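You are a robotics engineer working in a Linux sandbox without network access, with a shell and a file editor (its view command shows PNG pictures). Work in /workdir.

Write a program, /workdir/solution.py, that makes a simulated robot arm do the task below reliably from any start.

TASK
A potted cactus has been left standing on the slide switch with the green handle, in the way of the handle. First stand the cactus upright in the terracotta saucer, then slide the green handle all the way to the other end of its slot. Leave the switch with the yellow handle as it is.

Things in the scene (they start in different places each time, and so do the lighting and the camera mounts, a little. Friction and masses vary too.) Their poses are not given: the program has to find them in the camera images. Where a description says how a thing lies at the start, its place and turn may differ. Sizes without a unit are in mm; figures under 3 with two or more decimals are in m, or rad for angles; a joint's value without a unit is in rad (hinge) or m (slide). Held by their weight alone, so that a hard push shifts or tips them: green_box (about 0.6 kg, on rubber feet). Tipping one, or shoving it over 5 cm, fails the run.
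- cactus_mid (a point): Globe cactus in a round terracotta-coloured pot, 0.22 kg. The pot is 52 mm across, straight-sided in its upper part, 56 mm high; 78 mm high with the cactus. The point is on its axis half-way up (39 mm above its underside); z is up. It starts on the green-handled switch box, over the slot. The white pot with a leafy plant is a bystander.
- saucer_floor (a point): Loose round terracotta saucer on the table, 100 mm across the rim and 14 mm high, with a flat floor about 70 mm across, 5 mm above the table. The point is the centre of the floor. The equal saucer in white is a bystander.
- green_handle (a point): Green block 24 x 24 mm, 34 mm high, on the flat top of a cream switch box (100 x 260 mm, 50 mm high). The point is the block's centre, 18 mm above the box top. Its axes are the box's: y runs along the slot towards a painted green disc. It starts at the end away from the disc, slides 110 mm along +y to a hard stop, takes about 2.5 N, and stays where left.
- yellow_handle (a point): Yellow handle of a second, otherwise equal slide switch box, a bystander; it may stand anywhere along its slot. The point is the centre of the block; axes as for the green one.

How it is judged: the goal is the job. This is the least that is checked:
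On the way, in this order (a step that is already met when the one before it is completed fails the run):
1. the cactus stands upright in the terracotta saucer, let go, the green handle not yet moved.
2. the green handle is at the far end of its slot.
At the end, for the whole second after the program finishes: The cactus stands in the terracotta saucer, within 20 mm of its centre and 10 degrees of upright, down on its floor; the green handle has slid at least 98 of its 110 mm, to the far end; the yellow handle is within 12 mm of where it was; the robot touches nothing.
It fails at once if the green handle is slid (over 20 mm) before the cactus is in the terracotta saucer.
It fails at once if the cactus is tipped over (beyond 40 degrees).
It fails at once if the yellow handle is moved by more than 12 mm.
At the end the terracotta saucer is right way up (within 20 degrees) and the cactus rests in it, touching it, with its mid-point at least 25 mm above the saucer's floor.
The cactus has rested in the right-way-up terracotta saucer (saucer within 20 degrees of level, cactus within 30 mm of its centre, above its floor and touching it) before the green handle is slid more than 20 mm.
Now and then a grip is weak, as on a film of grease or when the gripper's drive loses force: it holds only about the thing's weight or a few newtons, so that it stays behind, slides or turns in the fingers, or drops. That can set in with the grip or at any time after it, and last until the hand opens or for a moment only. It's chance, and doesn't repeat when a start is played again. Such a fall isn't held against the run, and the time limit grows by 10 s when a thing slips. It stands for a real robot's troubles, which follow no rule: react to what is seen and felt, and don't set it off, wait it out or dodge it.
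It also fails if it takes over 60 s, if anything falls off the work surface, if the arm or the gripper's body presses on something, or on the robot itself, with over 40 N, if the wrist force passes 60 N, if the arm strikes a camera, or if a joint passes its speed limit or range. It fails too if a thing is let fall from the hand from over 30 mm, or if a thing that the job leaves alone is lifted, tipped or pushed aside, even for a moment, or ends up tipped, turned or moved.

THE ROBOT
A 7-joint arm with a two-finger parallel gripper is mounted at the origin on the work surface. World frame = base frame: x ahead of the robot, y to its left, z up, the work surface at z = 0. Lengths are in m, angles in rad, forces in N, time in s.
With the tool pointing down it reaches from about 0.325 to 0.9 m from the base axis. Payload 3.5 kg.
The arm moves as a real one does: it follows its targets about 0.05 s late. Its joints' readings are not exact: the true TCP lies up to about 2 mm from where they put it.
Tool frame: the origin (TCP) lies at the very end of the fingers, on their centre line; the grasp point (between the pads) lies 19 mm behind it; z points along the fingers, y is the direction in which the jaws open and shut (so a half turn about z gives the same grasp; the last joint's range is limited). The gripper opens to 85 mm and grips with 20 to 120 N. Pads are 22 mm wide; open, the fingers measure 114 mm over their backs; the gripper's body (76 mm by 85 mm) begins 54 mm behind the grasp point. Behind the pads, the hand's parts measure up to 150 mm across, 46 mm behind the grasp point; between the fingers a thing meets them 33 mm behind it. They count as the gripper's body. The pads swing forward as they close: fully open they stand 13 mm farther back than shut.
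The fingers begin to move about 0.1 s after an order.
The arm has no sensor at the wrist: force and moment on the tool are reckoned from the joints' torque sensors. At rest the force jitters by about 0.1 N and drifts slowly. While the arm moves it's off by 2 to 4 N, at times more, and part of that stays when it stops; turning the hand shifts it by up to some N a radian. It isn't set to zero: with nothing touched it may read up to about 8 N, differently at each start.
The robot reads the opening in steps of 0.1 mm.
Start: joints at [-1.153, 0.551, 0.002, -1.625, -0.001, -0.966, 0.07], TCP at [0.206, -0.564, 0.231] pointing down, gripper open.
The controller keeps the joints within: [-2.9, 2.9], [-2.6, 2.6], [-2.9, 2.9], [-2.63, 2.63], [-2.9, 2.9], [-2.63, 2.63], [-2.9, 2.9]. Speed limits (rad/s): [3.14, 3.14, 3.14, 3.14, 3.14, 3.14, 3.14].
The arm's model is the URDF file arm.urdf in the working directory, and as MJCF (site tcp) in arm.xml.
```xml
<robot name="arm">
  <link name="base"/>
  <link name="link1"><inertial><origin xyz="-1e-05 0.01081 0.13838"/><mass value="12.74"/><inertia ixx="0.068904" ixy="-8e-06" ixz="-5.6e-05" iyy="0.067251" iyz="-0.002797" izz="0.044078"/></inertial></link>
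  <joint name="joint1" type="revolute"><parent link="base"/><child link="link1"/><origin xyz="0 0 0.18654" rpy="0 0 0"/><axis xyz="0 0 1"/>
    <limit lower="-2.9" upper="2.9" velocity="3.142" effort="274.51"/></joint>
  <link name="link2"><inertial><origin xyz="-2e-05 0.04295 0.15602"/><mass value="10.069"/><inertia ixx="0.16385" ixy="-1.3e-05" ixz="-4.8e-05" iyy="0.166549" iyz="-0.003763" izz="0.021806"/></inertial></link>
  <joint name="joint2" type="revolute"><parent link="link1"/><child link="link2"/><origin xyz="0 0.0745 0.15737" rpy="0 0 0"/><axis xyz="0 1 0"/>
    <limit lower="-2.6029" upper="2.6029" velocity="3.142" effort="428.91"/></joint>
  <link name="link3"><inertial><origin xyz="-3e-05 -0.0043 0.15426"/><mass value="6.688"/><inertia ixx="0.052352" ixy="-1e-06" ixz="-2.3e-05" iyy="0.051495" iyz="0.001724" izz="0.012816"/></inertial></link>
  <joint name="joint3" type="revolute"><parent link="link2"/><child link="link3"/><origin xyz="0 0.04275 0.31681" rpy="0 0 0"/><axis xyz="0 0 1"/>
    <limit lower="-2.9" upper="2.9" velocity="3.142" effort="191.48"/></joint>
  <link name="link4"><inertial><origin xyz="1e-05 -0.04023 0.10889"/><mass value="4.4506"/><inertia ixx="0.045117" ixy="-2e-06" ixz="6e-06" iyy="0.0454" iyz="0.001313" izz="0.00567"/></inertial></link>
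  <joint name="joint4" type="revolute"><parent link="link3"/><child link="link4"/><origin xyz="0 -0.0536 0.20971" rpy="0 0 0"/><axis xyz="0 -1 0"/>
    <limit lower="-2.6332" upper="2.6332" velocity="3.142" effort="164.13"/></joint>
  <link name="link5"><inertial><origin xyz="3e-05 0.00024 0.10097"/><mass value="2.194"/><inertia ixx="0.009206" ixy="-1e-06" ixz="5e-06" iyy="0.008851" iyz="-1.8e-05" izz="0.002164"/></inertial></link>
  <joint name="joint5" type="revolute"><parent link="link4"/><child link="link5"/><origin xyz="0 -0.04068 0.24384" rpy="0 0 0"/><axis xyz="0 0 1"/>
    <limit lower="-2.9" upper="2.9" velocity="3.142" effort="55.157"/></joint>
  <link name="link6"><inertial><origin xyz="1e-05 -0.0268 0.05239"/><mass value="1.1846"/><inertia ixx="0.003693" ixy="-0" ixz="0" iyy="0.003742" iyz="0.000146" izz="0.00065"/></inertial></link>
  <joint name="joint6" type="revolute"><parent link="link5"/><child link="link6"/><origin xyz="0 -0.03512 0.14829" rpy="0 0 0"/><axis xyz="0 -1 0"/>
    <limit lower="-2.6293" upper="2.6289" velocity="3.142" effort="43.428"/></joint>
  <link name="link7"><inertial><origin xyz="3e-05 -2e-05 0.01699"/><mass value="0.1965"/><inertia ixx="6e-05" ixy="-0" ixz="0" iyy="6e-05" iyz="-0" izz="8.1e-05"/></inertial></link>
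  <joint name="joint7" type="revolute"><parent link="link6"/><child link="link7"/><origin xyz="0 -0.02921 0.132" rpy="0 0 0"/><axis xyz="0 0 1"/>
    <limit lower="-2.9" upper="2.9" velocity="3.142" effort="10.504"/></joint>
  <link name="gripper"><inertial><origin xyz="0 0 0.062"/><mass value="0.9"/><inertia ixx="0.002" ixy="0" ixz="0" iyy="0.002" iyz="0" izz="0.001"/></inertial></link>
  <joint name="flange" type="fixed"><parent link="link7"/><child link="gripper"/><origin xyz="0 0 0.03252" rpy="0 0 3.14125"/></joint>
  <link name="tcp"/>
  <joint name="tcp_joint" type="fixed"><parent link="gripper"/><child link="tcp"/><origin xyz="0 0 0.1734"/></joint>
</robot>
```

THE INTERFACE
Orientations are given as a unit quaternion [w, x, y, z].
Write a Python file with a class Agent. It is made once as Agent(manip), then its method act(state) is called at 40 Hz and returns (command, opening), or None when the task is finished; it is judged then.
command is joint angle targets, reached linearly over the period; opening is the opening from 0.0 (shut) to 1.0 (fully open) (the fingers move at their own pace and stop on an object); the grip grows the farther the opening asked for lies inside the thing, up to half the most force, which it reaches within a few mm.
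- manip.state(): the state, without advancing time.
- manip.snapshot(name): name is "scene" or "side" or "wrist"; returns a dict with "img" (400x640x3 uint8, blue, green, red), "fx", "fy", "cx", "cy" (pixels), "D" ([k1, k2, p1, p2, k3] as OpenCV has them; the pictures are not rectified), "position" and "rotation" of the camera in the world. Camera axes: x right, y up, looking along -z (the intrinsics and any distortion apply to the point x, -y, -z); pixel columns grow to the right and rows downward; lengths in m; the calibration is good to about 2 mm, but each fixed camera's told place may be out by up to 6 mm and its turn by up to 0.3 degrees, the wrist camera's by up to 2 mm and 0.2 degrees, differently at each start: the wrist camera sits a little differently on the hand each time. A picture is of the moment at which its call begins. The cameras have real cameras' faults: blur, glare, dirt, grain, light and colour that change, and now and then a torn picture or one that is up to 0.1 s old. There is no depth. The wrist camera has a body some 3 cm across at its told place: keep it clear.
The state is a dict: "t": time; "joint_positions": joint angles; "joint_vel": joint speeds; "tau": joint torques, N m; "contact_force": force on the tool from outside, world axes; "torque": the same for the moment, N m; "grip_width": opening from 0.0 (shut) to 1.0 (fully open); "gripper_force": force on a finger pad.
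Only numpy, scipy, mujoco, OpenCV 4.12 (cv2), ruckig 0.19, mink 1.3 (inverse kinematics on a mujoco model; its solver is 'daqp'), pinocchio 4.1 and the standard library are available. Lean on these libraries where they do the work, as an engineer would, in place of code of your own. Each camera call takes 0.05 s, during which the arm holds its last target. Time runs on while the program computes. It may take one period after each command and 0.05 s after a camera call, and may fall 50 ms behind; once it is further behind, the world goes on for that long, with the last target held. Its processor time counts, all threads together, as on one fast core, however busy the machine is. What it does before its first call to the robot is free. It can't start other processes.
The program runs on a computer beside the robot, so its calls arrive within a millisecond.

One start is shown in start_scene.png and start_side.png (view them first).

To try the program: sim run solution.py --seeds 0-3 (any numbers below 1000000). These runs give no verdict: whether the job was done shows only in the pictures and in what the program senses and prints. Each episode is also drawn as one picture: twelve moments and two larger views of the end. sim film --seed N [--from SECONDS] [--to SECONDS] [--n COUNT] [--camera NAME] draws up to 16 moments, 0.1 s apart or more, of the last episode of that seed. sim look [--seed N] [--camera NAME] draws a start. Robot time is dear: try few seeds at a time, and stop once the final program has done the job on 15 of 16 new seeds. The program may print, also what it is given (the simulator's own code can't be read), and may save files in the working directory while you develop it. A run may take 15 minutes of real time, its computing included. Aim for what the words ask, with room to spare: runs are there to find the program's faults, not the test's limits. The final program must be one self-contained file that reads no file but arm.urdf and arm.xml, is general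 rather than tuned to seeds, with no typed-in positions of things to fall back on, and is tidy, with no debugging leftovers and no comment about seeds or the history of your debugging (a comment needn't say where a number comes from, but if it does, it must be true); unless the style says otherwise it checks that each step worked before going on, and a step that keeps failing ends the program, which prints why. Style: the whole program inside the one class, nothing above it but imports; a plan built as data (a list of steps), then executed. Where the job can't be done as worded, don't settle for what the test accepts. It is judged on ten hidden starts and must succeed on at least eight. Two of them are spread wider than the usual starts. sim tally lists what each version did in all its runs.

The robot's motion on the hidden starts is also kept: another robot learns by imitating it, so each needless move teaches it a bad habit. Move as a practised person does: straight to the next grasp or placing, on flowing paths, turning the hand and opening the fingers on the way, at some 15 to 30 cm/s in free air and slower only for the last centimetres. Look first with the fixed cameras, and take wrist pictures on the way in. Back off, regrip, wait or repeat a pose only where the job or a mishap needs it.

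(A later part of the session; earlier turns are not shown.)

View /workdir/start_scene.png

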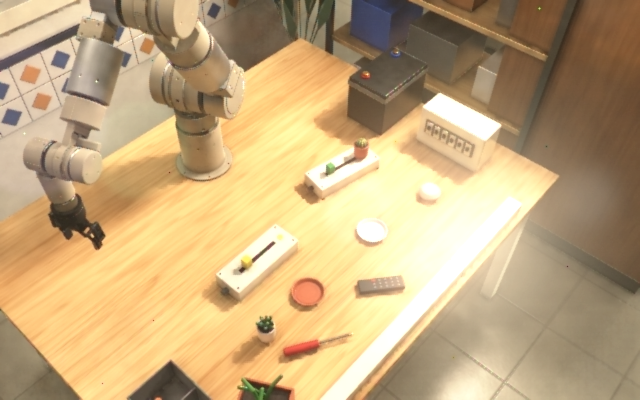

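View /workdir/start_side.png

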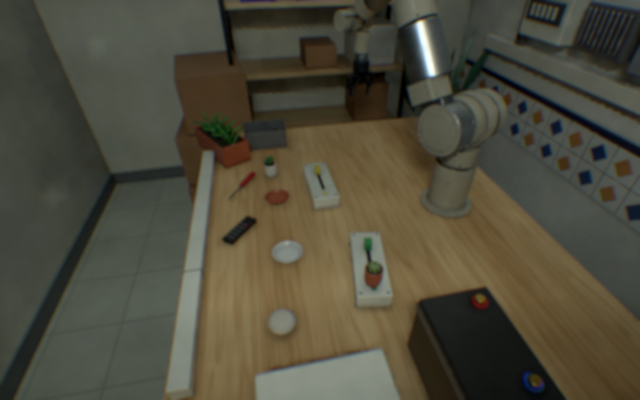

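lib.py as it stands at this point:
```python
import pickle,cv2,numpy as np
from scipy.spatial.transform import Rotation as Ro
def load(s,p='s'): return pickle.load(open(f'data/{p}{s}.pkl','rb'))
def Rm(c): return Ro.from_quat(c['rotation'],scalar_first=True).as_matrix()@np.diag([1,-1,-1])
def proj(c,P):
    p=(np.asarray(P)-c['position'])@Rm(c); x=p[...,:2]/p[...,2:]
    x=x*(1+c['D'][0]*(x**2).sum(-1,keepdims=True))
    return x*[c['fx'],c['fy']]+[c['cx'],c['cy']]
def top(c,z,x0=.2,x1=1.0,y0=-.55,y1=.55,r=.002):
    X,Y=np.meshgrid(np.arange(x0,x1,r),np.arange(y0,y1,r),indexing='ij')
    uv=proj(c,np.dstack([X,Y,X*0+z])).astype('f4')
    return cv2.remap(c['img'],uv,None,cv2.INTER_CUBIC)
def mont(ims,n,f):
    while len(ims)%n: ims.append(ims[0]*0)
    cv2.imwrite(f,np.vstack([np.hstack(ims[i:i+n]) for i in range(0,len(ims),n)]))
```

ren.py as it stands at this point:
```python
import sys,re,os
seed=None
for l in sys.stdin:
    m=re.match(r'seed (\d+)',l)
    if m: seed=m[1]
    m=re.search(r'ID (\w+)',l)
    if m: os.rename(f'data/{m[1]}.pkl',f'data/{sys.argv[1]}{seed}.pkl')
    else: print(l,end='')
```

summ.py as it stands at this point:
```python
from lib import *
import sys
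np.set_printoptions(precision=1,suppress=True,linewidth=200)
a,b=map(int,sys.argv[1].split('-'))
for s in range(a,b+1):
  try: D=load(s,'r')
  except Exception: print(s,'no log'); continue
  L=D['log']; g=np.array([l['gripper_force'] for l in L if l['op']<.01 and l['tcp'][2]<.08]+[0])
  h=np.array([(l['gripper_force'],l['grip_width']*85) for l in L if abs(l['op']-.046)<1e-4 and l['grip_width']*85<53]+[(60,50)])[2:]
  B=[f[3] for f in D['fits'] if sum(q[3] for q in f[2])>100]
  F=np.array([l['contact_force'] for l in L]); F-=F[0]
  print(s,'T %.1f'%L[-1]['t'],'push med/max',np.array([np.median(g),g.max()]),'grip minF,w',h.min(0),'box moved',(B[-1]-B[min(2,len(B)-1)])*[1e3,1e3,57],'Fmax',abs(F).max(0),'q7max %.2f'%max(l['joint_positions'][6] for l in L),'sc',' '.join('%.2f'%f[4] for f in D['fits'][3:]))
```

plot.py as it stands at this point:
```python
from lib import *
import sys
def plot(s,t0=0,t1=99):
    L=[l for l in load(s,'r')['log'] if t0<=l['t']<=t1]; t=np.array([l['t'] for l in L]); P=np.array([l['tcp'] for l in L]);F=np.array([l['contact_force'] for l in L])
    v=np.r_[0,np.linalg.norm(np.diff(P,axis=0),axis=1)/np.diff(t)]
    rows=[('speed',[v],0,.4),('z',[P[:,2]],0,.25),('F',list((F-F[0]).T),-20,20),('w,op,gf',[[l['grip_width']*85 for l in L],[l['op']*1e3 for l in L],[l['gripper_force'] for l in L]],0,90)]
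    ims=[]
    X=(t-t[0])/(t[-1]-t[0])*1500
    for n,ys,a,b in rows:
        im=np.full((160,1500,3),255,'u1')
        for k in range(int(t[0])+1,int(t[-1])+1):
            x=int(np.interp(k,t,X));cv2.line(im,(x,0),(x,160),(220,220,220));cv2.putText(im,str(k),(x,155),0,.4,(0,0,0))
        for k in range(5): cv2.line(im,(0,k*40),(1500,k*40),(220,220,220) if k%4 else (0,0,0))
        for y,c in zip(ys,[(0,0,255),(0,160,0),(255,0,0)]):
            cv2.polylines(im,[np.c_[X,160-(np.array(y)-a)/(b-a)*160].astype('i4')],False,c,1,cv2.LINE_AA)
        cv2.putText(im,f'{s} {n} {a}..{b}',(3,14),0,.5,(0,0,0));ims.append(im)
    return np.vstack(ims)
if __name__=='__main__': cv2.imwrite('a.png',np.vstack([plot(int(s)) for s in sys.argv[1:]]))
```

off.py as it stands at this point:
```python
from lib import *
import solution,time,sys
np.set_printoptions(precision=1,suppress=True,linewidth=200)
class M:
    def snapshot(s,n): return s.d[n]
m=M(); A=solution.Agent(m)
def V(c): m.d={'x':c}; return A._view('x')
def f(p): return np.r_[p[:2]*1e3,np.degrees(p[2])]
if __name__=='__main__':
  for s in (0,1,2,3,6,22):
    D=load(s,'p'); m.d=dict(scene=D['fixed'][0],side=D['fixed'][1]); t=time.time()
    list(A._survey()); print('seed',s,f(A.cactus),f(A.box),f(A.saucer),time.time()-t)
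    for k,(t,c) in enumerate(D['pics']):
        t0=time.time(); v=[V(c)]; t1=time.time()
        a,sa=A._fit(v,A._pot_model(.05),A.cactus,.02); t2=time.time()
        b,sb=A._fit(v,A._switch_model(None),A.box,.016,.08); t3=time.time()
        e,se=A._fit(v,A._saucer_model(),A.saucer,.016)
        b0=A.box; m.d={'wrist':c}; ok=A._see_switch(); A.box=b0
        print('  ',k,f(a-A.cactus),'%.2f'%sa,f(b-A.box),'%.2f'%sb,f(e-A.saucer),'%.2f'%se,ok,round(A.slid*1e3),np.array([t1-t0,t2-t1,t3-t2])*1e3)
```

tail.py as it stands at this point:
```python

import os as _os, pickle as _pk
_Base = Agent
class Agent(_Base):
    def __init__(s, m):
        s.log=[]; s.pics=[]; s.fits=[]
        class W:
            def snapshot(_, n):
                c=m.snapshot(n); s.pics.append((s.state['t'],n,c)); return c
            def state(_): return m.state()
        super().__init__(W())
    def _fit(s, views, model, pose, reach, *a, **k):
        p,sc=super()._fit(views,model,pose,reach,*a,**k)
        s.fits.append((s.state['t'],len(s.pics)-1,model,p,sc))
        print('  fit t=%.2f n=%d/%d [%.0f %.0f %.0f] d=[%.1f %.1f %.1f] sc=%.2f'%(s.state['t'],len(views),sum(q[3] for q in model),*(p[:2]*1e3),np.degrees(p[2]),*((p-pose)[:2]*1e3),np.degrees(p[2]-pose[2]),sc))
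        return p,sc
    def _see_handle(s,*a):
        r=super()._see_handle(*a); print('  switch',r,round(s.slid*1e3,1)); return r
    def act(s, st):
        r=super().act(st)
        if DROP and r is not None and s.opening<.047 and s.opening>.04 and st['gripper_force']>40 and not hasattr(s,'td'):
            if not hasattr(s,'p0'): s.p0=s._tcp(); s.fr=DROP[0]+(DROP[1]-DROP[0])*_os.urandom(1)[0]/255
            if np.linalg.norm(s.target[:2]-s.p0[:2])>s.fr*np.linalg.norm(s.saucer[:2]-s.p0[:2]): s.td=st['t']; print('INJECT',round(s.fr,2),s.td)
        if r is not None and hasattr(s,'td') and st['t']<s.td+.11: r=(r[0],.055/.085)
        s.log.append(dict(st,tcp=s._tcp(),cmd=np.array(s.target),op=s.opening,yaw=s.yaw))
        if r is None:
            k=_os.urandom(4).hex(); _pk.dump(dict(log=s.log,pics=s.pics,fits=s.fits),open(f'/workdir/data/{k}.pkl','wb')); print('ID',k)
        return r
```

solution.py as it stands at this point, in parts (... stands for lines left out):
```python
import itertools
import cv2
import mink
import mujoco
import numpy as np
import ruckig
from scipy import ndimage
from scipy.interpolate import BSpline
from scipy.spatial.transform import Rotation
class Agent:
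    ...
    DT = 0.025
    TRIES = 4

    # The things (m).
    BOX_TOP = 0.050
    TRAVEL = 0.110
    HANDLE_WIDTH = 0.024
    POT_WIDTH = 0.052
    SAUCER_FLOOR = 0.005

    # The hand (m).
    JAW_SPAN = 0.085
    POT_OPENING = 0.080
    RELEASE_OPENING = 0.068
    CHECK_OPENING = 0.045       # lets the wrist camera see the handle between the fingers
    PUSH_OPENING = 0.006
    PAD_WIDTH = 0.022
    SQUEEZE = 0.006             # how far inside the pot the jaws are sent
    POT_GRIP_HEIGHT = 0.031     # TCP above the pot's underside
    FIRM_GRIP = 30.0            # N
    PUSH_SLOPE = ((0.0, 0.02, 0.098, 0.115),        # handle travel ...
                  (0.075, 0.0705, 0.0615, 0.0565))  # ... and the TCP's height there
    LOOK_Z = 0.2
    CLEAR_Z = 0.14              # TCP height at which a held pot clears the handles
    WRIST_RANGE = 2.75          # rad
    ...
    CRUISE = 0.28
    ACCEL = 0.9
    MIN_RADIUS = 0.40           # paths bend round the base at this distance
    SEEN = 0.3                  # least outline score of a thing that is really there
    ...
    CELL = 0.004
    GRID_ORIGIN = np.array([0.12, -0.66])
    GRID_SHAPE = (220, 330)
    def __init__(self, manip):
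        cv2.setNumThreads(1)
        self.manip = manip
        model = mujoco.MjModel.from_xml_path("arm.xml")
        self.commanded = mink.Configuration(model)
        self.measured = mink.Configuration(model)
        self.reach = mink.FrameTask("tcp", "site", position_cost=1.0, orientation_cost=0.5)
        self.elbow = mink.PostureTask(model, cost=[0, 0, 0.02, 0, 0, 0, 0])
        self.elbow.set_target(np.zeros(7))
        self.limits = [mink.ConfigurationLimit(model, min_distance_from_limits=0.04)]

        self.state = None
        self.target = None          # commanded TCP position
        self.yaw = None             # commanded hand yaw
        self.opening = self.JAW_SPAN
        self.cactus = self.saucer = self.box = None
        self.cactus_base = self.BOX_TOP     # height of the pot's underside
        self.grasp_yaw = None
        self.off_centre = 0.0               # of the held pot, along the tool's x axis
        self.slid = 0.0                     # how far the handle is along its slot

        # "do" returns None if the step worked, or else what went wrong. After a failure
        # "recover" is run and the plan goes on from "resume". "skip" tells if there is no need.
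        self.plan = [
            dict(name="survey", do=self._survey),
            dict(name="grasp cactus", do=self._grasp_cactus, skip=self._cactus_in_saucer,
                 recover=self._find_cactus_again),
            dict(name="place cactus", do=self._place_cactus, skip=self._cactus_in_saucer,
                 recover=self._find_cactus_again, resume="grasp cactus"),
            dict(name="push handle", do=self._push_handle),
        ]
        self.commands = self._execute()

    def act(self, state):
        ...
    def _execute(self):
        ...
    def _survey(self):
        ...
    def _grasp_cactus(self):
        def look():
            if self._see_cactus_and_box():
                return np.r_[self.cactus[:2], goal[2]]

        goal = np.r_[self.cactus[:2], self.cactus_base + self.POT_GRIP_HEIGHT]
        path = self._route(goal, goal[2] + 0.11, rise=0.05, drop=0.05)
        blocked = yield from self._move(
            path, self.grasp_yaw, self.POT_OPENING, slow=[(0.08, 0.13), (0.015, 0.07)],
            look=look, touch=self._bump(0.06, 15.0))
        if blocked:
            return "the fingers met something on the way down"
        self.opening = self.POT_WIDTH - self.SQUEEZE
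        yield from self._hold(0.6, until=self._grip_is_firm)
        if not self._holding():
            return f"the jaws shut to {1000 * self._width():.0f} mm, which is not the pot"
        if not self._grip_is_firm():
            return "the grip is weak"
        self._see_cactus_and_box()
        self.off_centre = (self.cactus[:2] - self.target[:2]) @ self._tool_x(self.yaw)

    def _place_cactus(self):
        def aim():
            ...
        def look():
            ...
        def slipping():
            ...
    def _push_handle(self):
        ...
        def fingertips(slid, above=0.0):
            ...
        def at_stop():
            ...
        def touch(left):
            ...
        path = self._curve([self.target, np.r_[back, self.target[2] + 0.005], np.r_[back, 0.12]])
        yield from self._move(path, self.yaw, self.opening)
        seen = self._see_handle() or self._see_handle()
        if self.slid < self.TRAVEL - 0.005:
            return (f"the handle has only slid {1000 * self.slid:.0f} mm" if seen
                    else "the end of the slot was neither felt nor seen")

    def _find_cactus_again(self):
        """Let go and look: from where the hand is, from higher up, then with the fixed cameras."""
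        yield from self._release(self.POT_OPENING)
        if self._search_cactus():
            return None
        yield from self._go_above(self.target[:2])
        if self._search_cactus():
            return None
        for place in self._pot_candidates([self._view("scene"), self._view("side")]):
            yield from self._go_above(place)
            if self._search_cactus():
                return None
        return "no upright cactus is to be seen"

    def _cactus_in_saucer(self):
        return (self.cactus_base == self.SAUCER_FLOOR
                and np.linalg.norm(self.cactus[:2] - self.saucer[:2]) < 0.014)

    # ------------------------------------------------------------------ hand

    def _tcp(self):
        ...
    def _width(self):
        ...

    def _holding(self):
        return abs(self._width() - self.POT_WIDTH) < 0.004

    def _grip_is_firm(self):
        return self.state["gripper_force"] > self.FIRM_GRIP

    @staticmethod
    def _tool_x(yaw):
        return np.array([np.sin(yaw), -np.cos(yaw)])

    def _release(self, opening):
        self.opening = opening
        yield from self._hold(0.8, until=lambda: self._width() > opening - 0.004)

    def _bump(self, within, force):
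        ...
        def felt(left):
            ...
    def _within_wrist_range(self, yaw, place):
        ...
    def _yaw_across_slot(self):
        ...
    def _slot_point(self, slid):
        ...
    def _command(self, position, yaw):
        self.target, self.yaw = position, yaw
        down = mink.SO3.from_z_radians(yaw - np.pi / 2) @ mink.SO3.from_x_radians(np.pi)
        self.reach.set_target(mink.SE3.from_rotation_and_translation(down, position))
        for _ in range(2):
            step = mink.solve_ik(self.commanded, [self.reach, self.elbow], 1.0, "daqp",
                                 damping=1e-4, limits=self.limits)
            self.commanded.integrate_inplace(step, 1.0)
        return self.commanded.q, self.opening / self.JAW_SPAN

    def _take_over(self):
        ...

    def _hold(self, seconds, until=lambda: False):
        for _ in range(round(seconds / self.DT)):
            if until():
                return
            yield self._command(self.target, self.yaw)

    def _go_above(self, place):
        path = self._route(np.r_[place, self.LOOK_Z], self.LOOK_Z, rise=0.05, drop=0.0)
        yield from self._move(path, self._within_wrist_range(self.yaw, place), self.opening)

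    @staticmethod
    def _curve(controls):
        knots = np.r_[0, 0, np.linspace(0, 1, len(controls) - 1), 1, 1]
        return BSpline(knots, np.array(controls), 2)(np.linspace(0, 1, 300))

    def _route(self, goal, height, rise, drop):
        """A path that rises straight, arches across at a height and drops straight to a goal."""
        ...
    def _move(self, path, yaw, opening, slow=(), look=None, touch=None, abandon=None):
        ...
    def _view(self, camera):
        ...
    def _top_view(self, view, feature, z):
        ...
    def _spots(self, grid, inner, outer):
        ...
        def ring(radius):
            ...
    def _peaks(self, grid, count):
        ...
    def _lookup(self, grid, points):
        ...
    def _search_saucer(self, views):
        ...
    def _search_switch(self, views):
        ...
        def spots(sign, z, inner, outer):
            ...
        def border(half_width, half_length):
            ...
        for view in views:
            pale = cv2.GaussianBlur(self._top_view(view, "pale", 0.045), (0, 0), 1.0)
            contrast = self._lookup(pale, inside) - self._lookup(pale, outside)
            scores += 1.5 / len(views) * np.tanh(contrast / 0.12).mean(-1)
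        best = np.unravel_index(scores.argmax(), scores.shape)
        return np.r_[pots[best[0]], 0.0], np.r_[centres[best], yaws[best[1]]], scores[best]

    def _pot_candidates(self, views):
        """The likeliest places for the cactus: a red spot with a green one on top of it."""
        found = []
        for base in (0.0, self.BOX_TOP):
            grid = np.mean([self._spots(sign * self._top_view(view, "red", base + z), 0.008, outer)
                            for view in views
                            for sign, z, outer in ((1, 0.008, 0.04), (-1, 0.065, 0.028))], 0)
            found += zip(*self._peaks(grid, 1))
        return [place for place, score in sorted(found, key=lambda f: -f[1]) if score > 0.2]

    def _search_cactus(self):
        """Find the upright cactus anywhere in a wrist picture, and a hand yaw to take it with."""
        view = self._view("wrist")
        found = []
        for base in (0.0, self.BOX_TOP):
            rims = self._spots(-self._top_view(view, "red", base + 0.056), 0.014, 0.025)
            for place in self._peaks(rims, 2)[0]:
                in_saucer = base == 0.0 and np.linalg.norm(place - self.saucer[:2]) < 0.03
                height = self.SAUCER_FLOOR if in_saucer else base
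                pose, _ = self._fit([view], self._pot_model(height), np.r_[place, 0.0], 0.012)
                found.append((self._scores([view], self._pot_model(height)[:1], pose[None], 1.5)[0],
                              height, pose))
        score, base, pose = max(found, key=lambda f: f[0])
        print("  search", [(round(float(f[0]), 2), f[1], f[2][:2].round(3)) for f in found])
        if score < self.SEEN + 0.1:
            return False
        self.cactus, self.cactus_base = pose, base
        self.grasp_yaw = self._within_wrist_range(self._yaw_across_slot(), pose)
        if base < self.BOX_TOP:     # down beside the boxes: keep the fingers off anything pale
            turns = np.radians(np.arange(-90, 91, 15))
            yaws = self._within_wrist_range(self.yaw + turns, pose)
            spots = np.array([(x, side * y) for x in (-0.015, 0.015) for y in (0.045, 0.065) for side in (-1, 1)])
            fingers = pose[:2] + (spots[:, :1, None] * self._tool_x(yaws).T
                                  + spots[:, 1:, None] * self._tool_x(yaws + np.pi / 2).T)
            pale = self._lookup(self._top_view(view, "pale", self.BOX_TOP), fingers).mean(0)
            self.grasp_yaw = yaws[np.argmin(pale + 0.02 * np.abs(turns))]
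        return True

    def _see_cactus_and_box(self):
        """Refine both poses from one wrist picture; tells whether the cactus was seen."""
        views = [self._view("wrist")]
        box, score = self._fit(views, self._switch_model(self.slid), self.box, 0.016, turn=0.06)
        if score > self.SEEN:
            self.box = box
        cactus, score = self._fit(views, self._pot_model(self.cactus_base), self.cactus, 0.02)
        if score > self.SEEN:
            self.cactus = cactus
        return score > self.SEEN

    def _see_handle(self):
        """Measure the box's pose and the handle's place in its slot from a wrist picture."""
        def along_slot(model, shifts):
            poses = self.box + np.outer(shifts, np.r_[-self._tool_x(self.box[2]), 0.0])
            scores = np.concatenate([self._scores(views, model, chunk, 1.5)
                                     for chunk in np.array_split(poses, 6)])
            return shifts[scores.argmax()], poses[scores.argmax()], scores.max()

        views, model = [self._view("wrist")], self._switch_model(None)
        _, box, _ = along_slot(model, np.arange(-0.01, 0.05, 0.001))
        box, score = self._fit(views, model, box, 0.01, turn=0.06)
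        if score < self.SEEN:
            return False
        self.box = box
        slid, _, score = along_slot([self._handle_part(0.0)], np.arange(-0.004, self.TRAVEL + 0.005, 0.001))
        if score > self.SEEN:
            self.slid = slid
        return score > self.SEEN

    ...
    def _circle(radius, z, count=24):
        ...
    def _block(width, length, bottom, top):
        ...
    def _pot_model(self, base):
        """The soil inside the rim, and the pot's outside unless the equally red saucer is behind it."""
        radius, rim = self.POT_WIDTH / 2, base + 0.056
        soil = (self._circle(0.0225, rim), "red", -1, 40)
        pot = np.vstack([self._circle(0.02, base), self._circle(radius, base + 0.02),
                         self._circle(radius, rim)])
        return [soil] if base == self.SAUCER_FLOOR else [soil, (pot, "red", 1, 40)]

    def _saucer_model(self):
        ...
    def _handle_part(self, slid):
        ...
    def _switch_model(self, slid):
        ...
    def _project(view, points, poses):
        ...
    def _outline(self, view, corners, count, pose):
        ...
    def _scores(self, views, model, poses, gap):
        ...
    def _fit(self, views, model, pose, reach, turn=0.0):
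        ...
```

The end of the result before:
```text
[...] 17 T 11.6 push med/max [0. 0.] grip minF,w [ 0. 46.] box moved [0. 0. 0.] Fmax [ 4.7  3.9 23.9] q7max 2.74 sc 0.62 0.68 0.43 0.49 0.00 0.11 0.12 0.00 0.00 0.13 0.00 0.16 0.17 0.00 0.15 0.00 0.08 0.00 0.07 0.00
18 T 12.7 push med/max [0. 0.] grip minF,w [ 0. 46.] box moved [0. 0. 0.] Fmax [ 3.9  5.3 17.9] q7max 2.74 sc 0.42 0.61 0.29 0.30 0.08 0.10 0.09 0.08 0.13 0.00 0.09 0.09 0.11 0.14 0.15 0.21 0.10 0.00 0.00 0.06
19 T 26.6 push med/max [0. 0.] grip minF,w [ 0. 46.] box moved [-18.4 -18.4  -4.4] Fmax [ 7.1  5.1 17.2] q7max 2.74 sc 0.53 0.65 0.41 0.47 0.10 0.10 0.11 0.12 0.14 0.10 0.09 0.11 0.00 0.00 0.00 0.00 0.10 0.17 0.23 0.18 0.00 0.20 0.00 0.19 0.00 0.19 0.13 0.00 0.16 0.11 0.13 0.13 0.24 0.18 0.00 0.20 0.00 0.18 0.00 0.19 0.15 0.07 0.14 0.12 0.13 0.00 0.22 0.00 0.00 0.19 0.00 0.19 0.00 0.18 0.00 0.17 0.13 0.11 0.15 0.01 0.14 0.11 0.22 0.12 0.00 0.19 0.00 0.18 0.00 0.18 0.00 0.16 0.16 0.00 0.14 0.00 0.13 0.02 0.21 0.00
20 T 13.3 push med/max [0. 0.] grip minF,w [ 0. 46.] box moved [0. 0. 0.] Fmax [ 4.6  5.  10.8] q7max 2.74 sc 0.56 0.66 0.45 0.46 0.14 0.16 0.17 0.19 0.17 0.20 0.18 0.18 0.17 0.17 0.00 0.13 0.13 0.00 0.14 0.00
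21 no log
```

```bash
cd /workdir; python -c "
from lib import *
ims=[]
for s in (16,17,18,19,20):
  P=load(s,'r')['pics']
  ims+=[P[4][2]['img'],P[5][2]['img'],P[6][2]['img']]
mont(ims,3,'a.png')"; sim film --seed 20 --from 5.7 --to 7.2 --n 12 --camera scene
```

View /workdir/a.png

```text
picture: /workdir/pics/part_1_20.png
```

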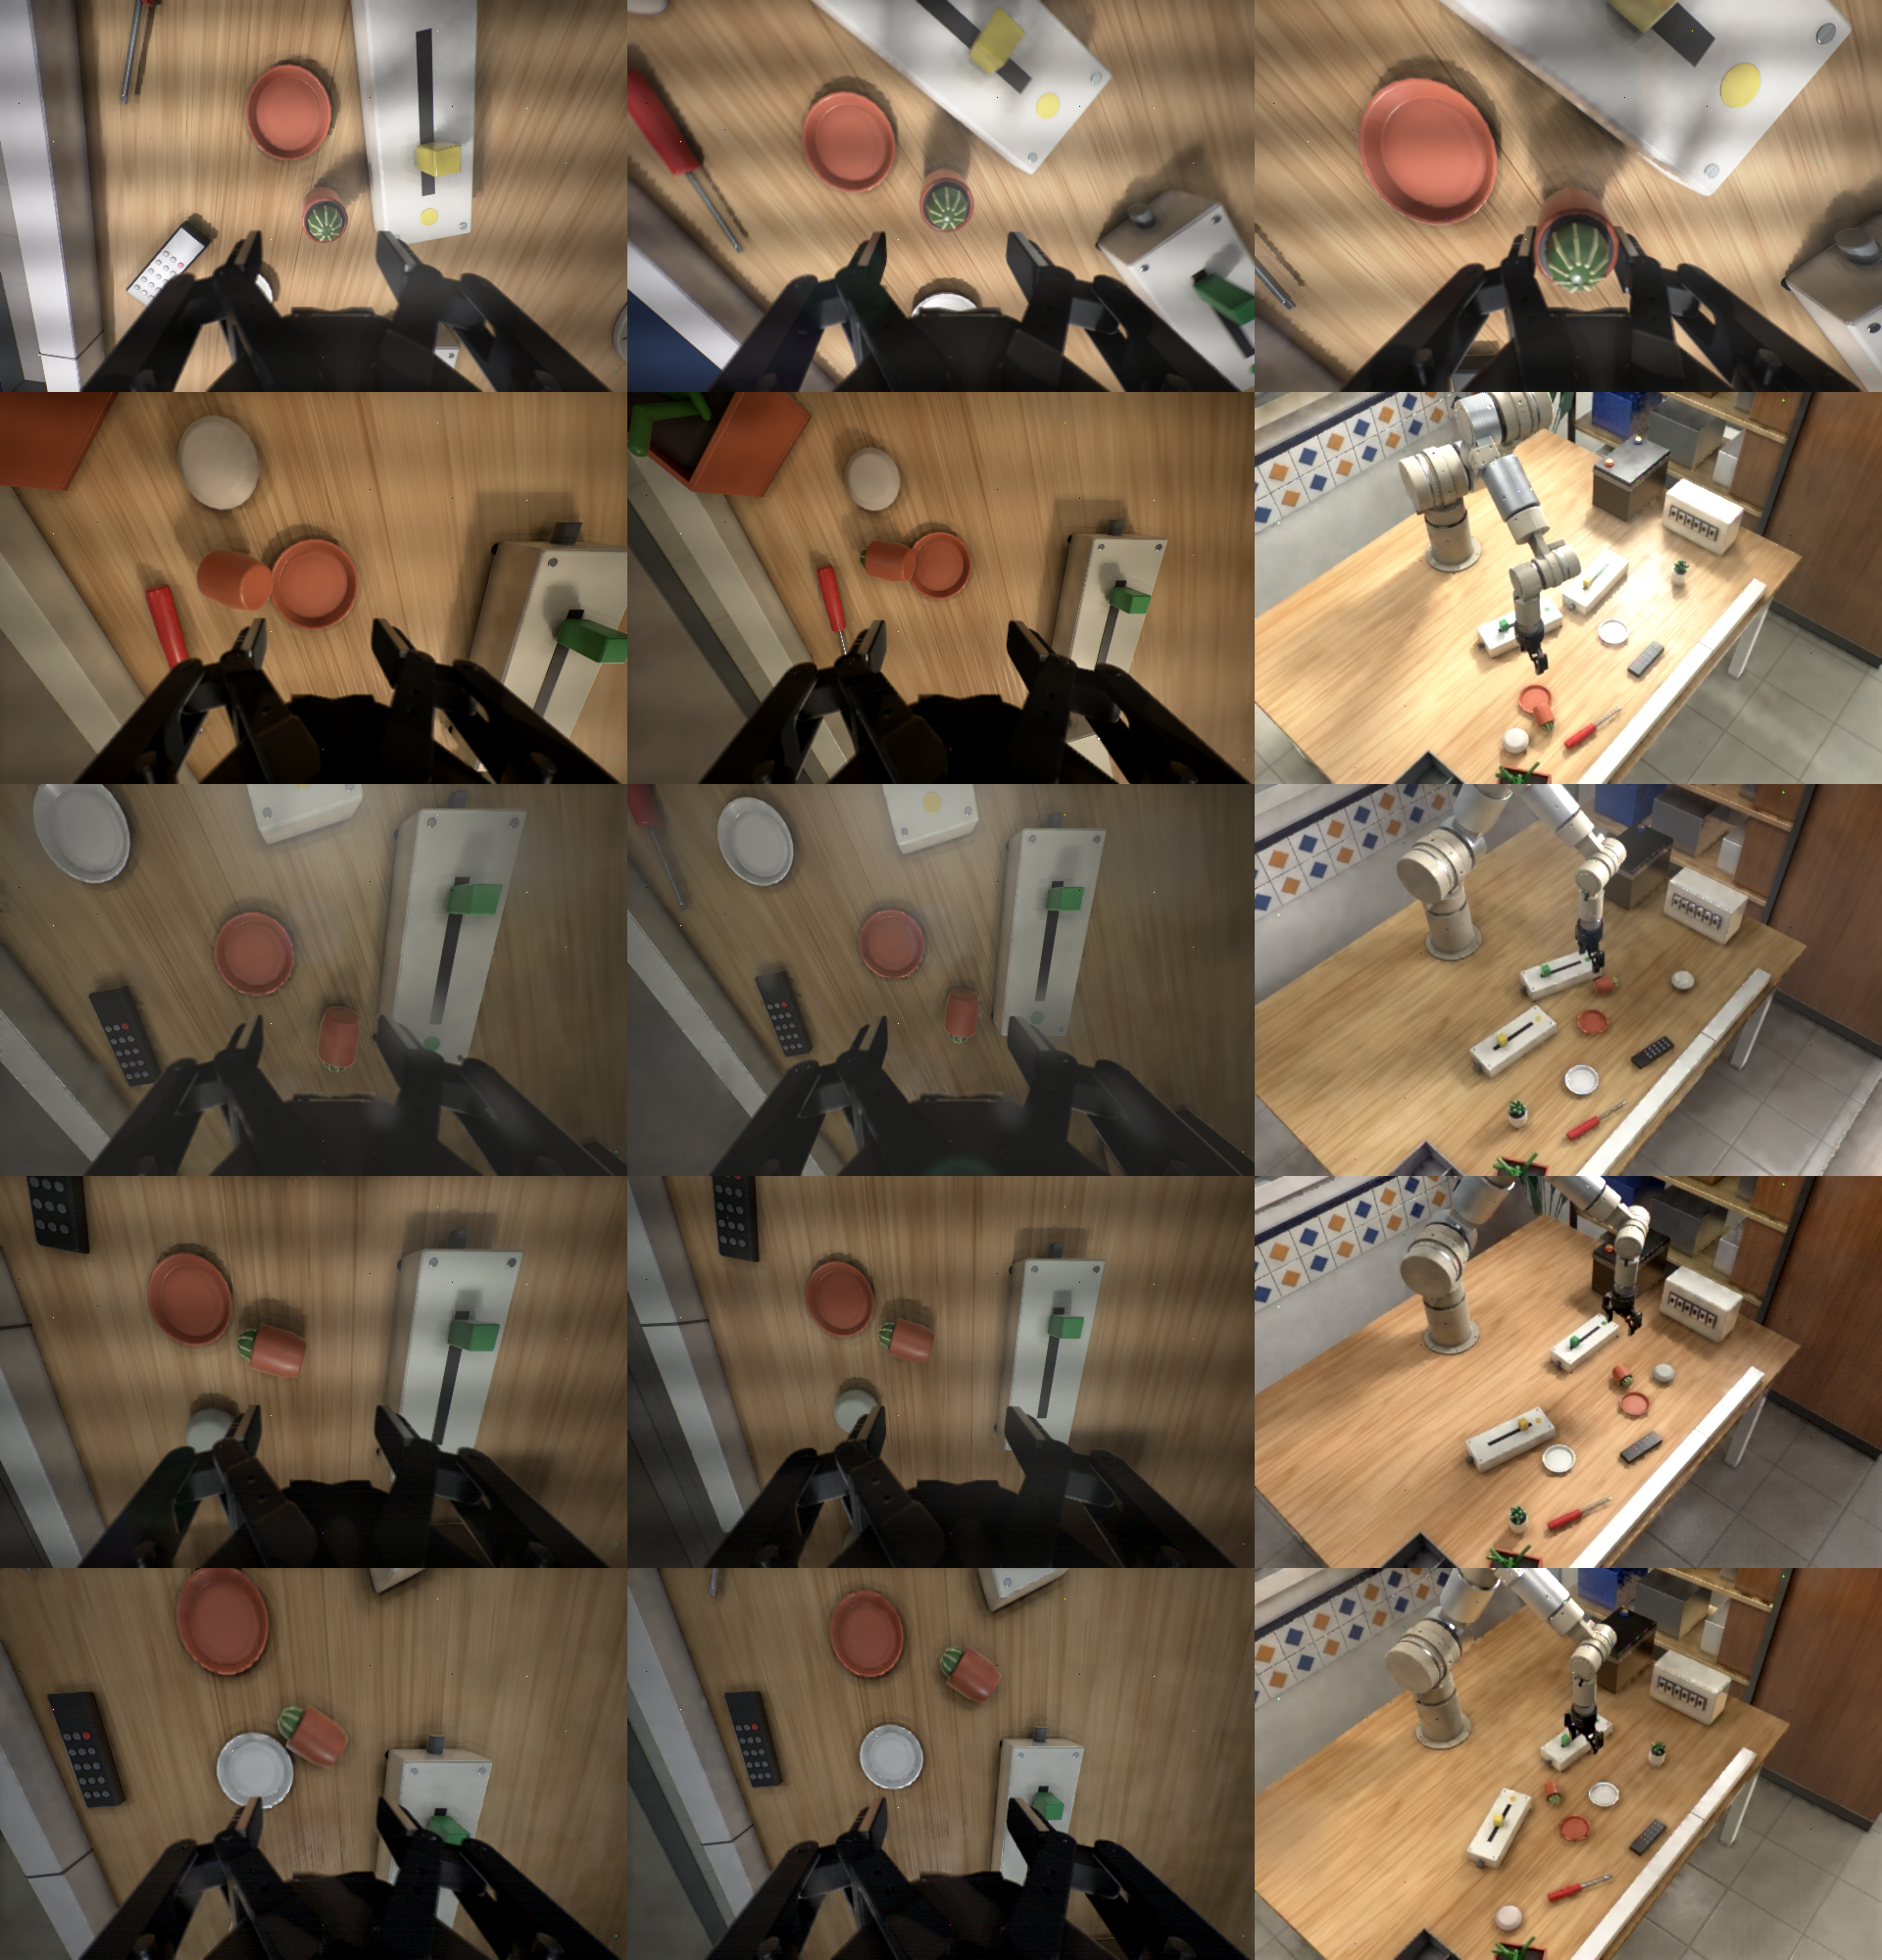

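```bash
cd /workdir; python - <<'E'
s=open('solution.py').read()
def sub(a,b,new):
    global s
    i=s.index(a); j=s.index(b,i); s=s[:i]+new+s[j:]
def rep(a,b):
    global s
    assert a in s,a
    s=s.replace(a,b)
rep("min_distance_from_limits=0.04)]","min_distance_from_limits=0.04),\n                       mink.VelocityLimit(model, {f\"joint{n}\": 2.3 for n in range(1, 8)})]")
sub("            step = mink.solve_ik","        return self.commanded.q",'''            rates = mink.solve_ik(self.commanded, [self.reach, self.elbow], self.DT / 2, "daqp",
                                  damping=1e-4, limits=self.limits)
            self.commanded.integrate_inplace(rates, self.DT / 2)
''')
sub("    def _find_cactus_again","    def _cactus_in_saucer",'''    def _find_cactus_again(self):
        """Let go and look, first from where the hand is and then from higher up."""
        yield from self._release(self.POT_OPENING)
        for height in (self.target[2], self.LOOK_Z, self.LOOK_Z + 0.04):
            if height > self.target[2]:
                path = np.array([self.target, np.r_[self.target[:2], height]])
                yield from self._move(path, self.yaw, self.opening)
            if self._search_cactus():
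                return None
        return "no upright cactus is to be seen near the hand; it may have toppled"

''')
sub("    def _go_above","    @staticmethod\n    def _curve","")
sub("    def _pot_candidates","    def _see_handle",'''    def _search_cactus(self):
        """Find the upright cactus near the hand in a wrist picture, on a box or on the table."""
        views = [self._view("wrist")]
        saucer, score = self._fit(views, self._saucer_model(), self.saucer, 0.025)
        if score > self.SEEN + 0.1:
            self.saucer = saucer
        cells = np.moveaxis(np.indices(self.GRID_SHAPE), 0, -1)
        near = np.linalg.norm(self.GRID_ORIGIN + self.CELL * cells - self.target[:2], axis=-1) < 0.12
        found = []
        for base in (0.0, self.BOX_TOP):
            rims = self._spots(-self._top_view(views[0], "red", base + self.POT_HEIGHT), 0.014, 0.025)
            for place in self._peaks(np.where(near, rims, -1), 2)[0]:
                in_saucer = base == 0.0 and np.linalg.norm(place - self.saucer[:2]) < 0.03
                height = self.SAUCER_FLOOR if in_saucer else base
                model = self._pot_model(height)
                pose, score = self._fit(views, model, np.r_[place, 0.0], 0.012)
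                if self._scores(views, model[:1], pose[None], 1.5)[0] > self.SEEN + 0.15:
                    found.append((score, height, pose))
        score, base, pose = max(found, key=lambda f: f[0], default=(0.0, None, None))
        if score < self.SEEN:
            return False
        self.cactus, self.cactus_base = pose, base
        self.grasp_yaw = (self._within_wrist_range(self._yaw_across_slot(), pose)
                          if base == self.BOX_TOP else self._yaw_clear_of_boxes(views[0]))
        return True

    def _yaw_clear_of_boxes(self, view):
        """The hand yaw at the cactus that keeps the open fingers off anything pale."""
        def cost(yaw):
            spots = np.array(list(itertools.product((-0.015, 0.015), (-0.065, -0.045, 0.045, 0.065))))
            fingers = self.cactus[:2] + spots @ [self._tool_x(yaw), self._tool_x(yaw + np.pi / 2)]
            return self._lookup(pale, fingers).mean() + 0.02 * abs(yaw - self.yaw)

        pale = self._top_view(view, "pale", self.BOX_TOP)
        turns = np.radians(np.arange(-90, 91, 15))
        return min(self._within_wrist_range(self.yaw + turns, self.cactus), key=cost)

    def _see_cactus_and_box(self):
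        """Refine both poses from one wrist picture; tells whether the cactus was seen."""
        views = [self._view("wrist")]
        box, score = self._fit(views, self._switch_model(self.slid), self.box, 0.016, turn=0.06)
        if score > self.box_score:
            self.box, self.box_score = box, score
        cactus, score = self._fit(views, self._pot_model(self.cactus_base), self.cactus, 0.02)
        if score > self.SEEN:
            self.cactus = cactus
        return score > self.SEEN

''')
rep("base + 0.056\n","base + self.POT_HEIGHT\n")
rep("    SAUCER_FLOOR =","    POT_HEIGHT = 0.056\n    SAUCER_FLOOR =")
rep("        self.grasp_yaw = None\n","        self.box_score = self.SEEN          # of the best wrist picture of the box so far\n        self.grasp_yaw = None\n")
sub("            if self._see_cactus_and_box():","        self.opening = self.POT_WIDTH",'''            nonlocal misses
            if self._see_cactus_and_box():
                return np.r_[self.cactus[:2], goal[2]]
            misses += 1

        misses, self.box_score = 0, self.SEEN
        goal = np.r_[self.cactus[:2], self.cactus_base + self.POT_GRIP_HEIGHT]
        path = self._route(goal, goal[2] + 0.11, rise=0.05, drop=0.05)
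        cut_short = yield from self._move(
            path, self.grasp_yaw, self.POT_OPENING, slow=[(0.08, 0.13), (0.015, 0.07)],
            look=look, touch=self._bump(0.06, 15.0), abandon=lambda: misses >= 2)
        if cut_short:
            return "the cactus is not where expected" if misses >= 2 else "the fingers met something"
''')
open('solution.py','w').write(s)

t=open('tail.py').read()
t=t.replace("""            if np.linalg.norm(s.target[:2]-s.p0[:2])>s.fr*np.linalg.norm(s.saucer[:2]-s.p0[:2]):""","""            if (s.target[2]-s.p0[2]>-s.fr if s.fr<0 else s.target[2]<s.fr-1 if s.fr>1 else np.linalg.norm(s.target[:2]-s.p0[:2])>s.fr*np.linalg.norm(s.saucer[:2]-s.p0[:2])):""")
t=t.replace("class Agent(_Base):\n","class Agent(_Base):\n    WRIST_RANGE=WR or _Base.WRIST_RANGE\n")
open('tail.py','w').write(t)
E
cat > go.sh <<'E'
(cat solution.py; echo "DROP=${2:-None}; WR=${3:-None}"; cat tail.py) > dev.py; sim run dev.py --seeds $1 | python ren.py r
E
F='fit t=\|drawn\|printed'
echo "early drops + flipped hand"; bash go.sh 18-20 "(-0.045,-0.005)" 1.8 | grep -v "$F"; python summ.py 18-20
echo "late drops"; bash go.sh 21-22 "(1.05,1.075)" | grep -v "$F"; python summ.py 21-22;  python plot.py 18 19
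```

View /workdir/a.png

```text
early drops + flipped hand
seed 18: ran (15.63 s, 0.06 s of it while the program computed)
  peaks (forces smoothed over 0.04 s; joint_speed as a share of its limit): {'wrist_N': 12.31, 'joint_speed': 0.26}
    INJECT -0.03 4.6833
    5.1 s, place cactus: the cactus slipped out of the fingers
      switch True 110.0
    Done after 14.3 s
seed 19: ran (16.52 s, 0.07 s of it while the program computed)
  peaks (forces smoothed over 0.04 s; joint_speed as a share of its limit): {'wrist_N': 8.25, 'joint_speed': 0.28}
    INJECT -0.01 5.1167
    5.5 s, place cactus: the grip went loose, so the cactus was put back
      switch True 109.0
    Done after 15.2 s
seed 20: ran (19.45 s, 0.07 s of it while the program computed)
  peaks (forces smoothed over 0.04 s; joint_speed as a share of its limit): {'wrist_N': 9.49, 'joint_speed': 0.26}
    INJECT -0.01 5.1
    5.5 s, place cactus: the cactus slipped out of the fingers
      switch True 104.0
    14.6 s, push handle: the handle has only slid 104 mm
      switch True 104.0
    16.4 s, push handle: the handle has only slid 104 mm
      switch True 105.0
    Done after 18.1 s
3 run
18 T 14.3 push med/max [1.6 1.6] grip minF,w [ 0. 46.] box moved [ 1.5 -0.2  0.9] Fmax [ 6.1  9.4 20.9] q7max 0.10 sc 0.38 0.45 0.16 0.32 0.56 0.20 0.06 0.43 0.07 0.39 0.46 0.19 0.37 0.49 0.58 0.37
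19 T 15.2 push med/max [1.6 1.6] grip minF,w [ 0. 46.] box moved [0.4 2.2 0. ] Fmax [ 4.6  7.6 19.9] q7max 0.10 sc 0.51 0.64 0.25 0.52 0.49 0.14 0.26 0.63 0.08 0.49 0.65 0.26 0.51 0.53 0.61 0.52
20 T 18.1 push med/max [1.3 1.6] grip minF,w [ 0. 46.] box moved [ 0.4  2.6 -0.1] Fmax [ 5.5 12.4 24.7] q7max 0.11 sc 0.52 0.64 0.31 0.48 0.32 0.28 0.13 0.69 0.16 0.49 0.68 0.31 0.46 0.45 0.60 0.56 0.57 0.60
late drops
seed 21: ran (11.32 s, 0.07 s of it while the program computed)
  peaks (forces smoothed over 0.04 s; joint_speed as a share of its limit): {'wrist_N': 15.44, 'joint_speed': 0.33}
    INJECT 1.07 5.2667
      switch True 111.0
    Done after 10.0 s
seed 22: ran (13.06 s, 0.08 s of it while the program computed)
  peaks (forces smoothed over 0.04 s; joint_speed as a share of its limit): {'wrist_N': 17.23, 'joint_speed': 0.27}
    INJECT 1.06 7.1083
      switch True 110.0
    Done after 11.7 s
2 run
21 T 10.0 push med/max [1.6 1.6] grip minF,w [ 0.  49.9] box moved [0.6 2.7 0.3] Fmax [ 8.3  6.7 45.7] q7max 1.94 sc 0.61 0.68 0.43 0.50 0.44 0.63 0.57
22 T 11.7 push med/max [1.6 1.6] grip minF,w [ 0.  49.9] box moved [-1.1  2.2  0. ] Fmax [ 7.8  5.6 45.3] q7max 1.85 sc 0.57 0.69 0.41 0.52 0.52 0.62 0.56
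```

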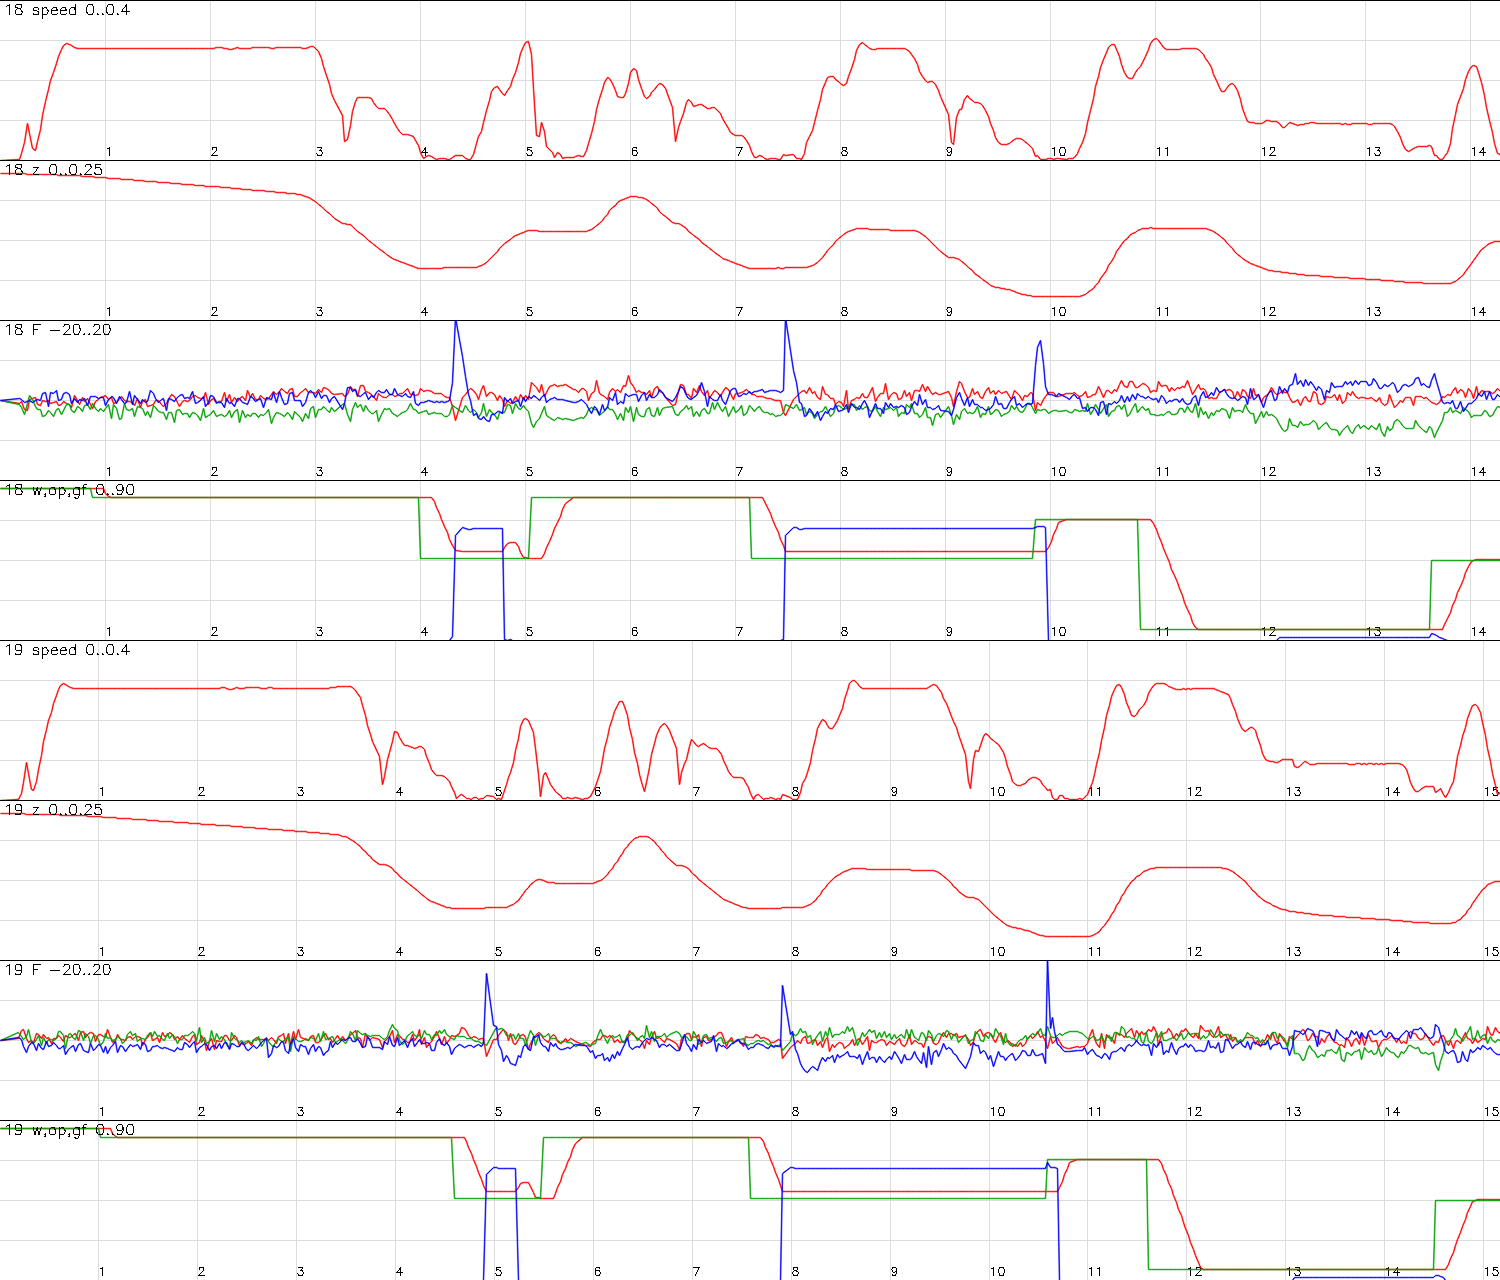

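```bash
cd /workdir; cat > hv.py <<'E'
from off import *
ims=[]
for s in map(int,sys.argv[1:]):
    D=load(s,'r'); t,k,model,p,sc=D['fits'][-1]; c=D['pics'][k][2]; v=V(c); A.box=p
    sl=np.arange(.096,.118,.001); poses=p+np.outer(sl-.11,np.r_[-A._tool_x(p[2]),0])
    S=A._scores([v],[A._handle_part(.11)],poses,1.5); print(s,np.round(S*100).astype(int))
    im=cv2.resize(c['img'],None,fx=3,fy=3,interpolation=cv2.INTER_CUBIC)
    for part in model+[A._handle_part(.11)]:
        pts,_=A._outline(v,part[0],part[3],p); U=A._project(v,pts,p[None])[0]*3+1
        for u in U: cv2.circle(im,(int(u[0]),int(u[1])),1,(255,0,255),-1)
    x,y=U.mean(0).astype(int); ims.append(im[y-250:y+250,x-200:x+200])
mont(ims,4,'a.png')
E
python hv.py 20 19 18 21; python -c "
from lib import *
np.set_printoptions(precision=1,suppress=True,linewidth=200)
L=[l for l in load(20,'r')['log'] if 13.4<l['t']<18 and l['tcp'][2]<.066]
print([(round(l['t'],2),round(float(l['tcp'][1])*1e3,1),round(l['gripper_force'],1)) for l in L])"
```

View /workdir/a.png

```text
20 [43 45 46 46 47 49 51 56 60 61 58 54 50 49 48 48 44 38 28 28 31 28]
19 [39 39 39 39 42 45 48 50 52 51 50 51 56 58 53 45 33 21 18 20 20 17]
18 [12 14 15 16 17 18 20 25 30 32 33 34 37 40 41 37 31 27 25 24 24 24]
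21 [16 16 16 17 19 21 23 25 28 31 35 43 50 55 57 57 53 50 46 44 43 43]
[(13.43, 240.7, 1.6), (13.45, 242.9, 1.6), (13.47, 245.2, 1.6), (13.5, 247.4, 1.6), (13.53, 249.6, 1.6), (13.55, 251.8, 1.6), (13.57, 254.0, 1.6), (13.6, 256.3, 1.6), (13.62, 258.5, 1.6), (13.65, 260.6, 1.6), (13.68, 262.5, 1.5), (13.7, 264.1, 1.5), (13.72, 265.2, 1.4), (13.75, 266.0, 1.3), (13.78, 266.4, 1.3), (13.8, 266.9, 1.3), (13.82, 267.5, 1.4), (13.85, 268.2, 1.4), (13.88, 269.0, 1.4), (13.9, 269.9, 1.4), (13.93, 270.7, 1.4), (13.95, 271.2, 2.8), (13.97, 271.5, 3.1), (14.0, 272.0, 2.7), (14.03, 272.3, 1.7), (14.05, 272.2, 0.0), (14.07, 272.0, 0.0), (14.1, 271.4, 0.0), (14.12, 270.5, 0.0), (14.15, 269.1, 0.0), (14.18, 267.1, 0.0), (14.2, 265.1, 0.0), (15.3, 253.0, 0.0), (15.32, 255.0, 0.0), (15.35, 257.1, 0.0), (15.38, 259.2, 0.0), (15.4, 261.1, 0.0), (15.43, 262.9, 0.0), (15.45, 264.3, 0.0), (15.47, 265.4, 0.0), (15.5, 266.2, 0.0), (15.53, 266.8, 0.0), (15.55, 267.6, 0.0), (15.57, 268.3, 0.0), (15.6, 269.2, 0.0), (15.62, 270.0, 0.0), (15.65, 270.8, 0.0), (15.68, 271.6, 0.0), (15.7, 272.1, 2.3), (15.72, 272.1, 2.4), (15.75, 272.1, 2.7), (15.78, 272.1, 1.4), (15.8, 272.0, 0.2), (15.82, 272.0, 0.1), (15.85, 271.8, 0.0), (15.88, 270.9, 0.0), (15.9, 269.3, 0.0), (15.93, 267.2, 0.0), (15.95, 265.1, 0.0), (17.05, 252.7, 0.0), (17.07, 254.7, 0.0), (17.1, 256.8, 0.0), (17.12, 258.9, 0.0), (17.15, 260.9, 0.0), (17.18, 262.7, 0.0), (17.2, 264.2, 0.0), (17.23, 265.3, 0.0), (17.25, 266.2, 0.0), (17.27, 266.9, 0.0), (17.3, 267.6, 0.0), (17.32, 268.4, 0.0), (17.35, 269.2, 0.0), (17.38, 270.0, 0.0), (17.4, 270.8, 0.0), (17.43, 271.7, 0.0), (17.45, 272.2, 2.1), (17.48, 272.2, 2.5), (17.5, 272.3, 2.5), (17.52, 272.3, 1.6), (17.55, 272.2, 0.4), (17.57, 272.2, 0.2), (17.6, 272.0, 0.0), (17.62, 271.3, 0.0), (17.65, 269.7, 0.0), (17.68, 267.6, 0.0), (17.7, 265.5, 0.0)]
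```

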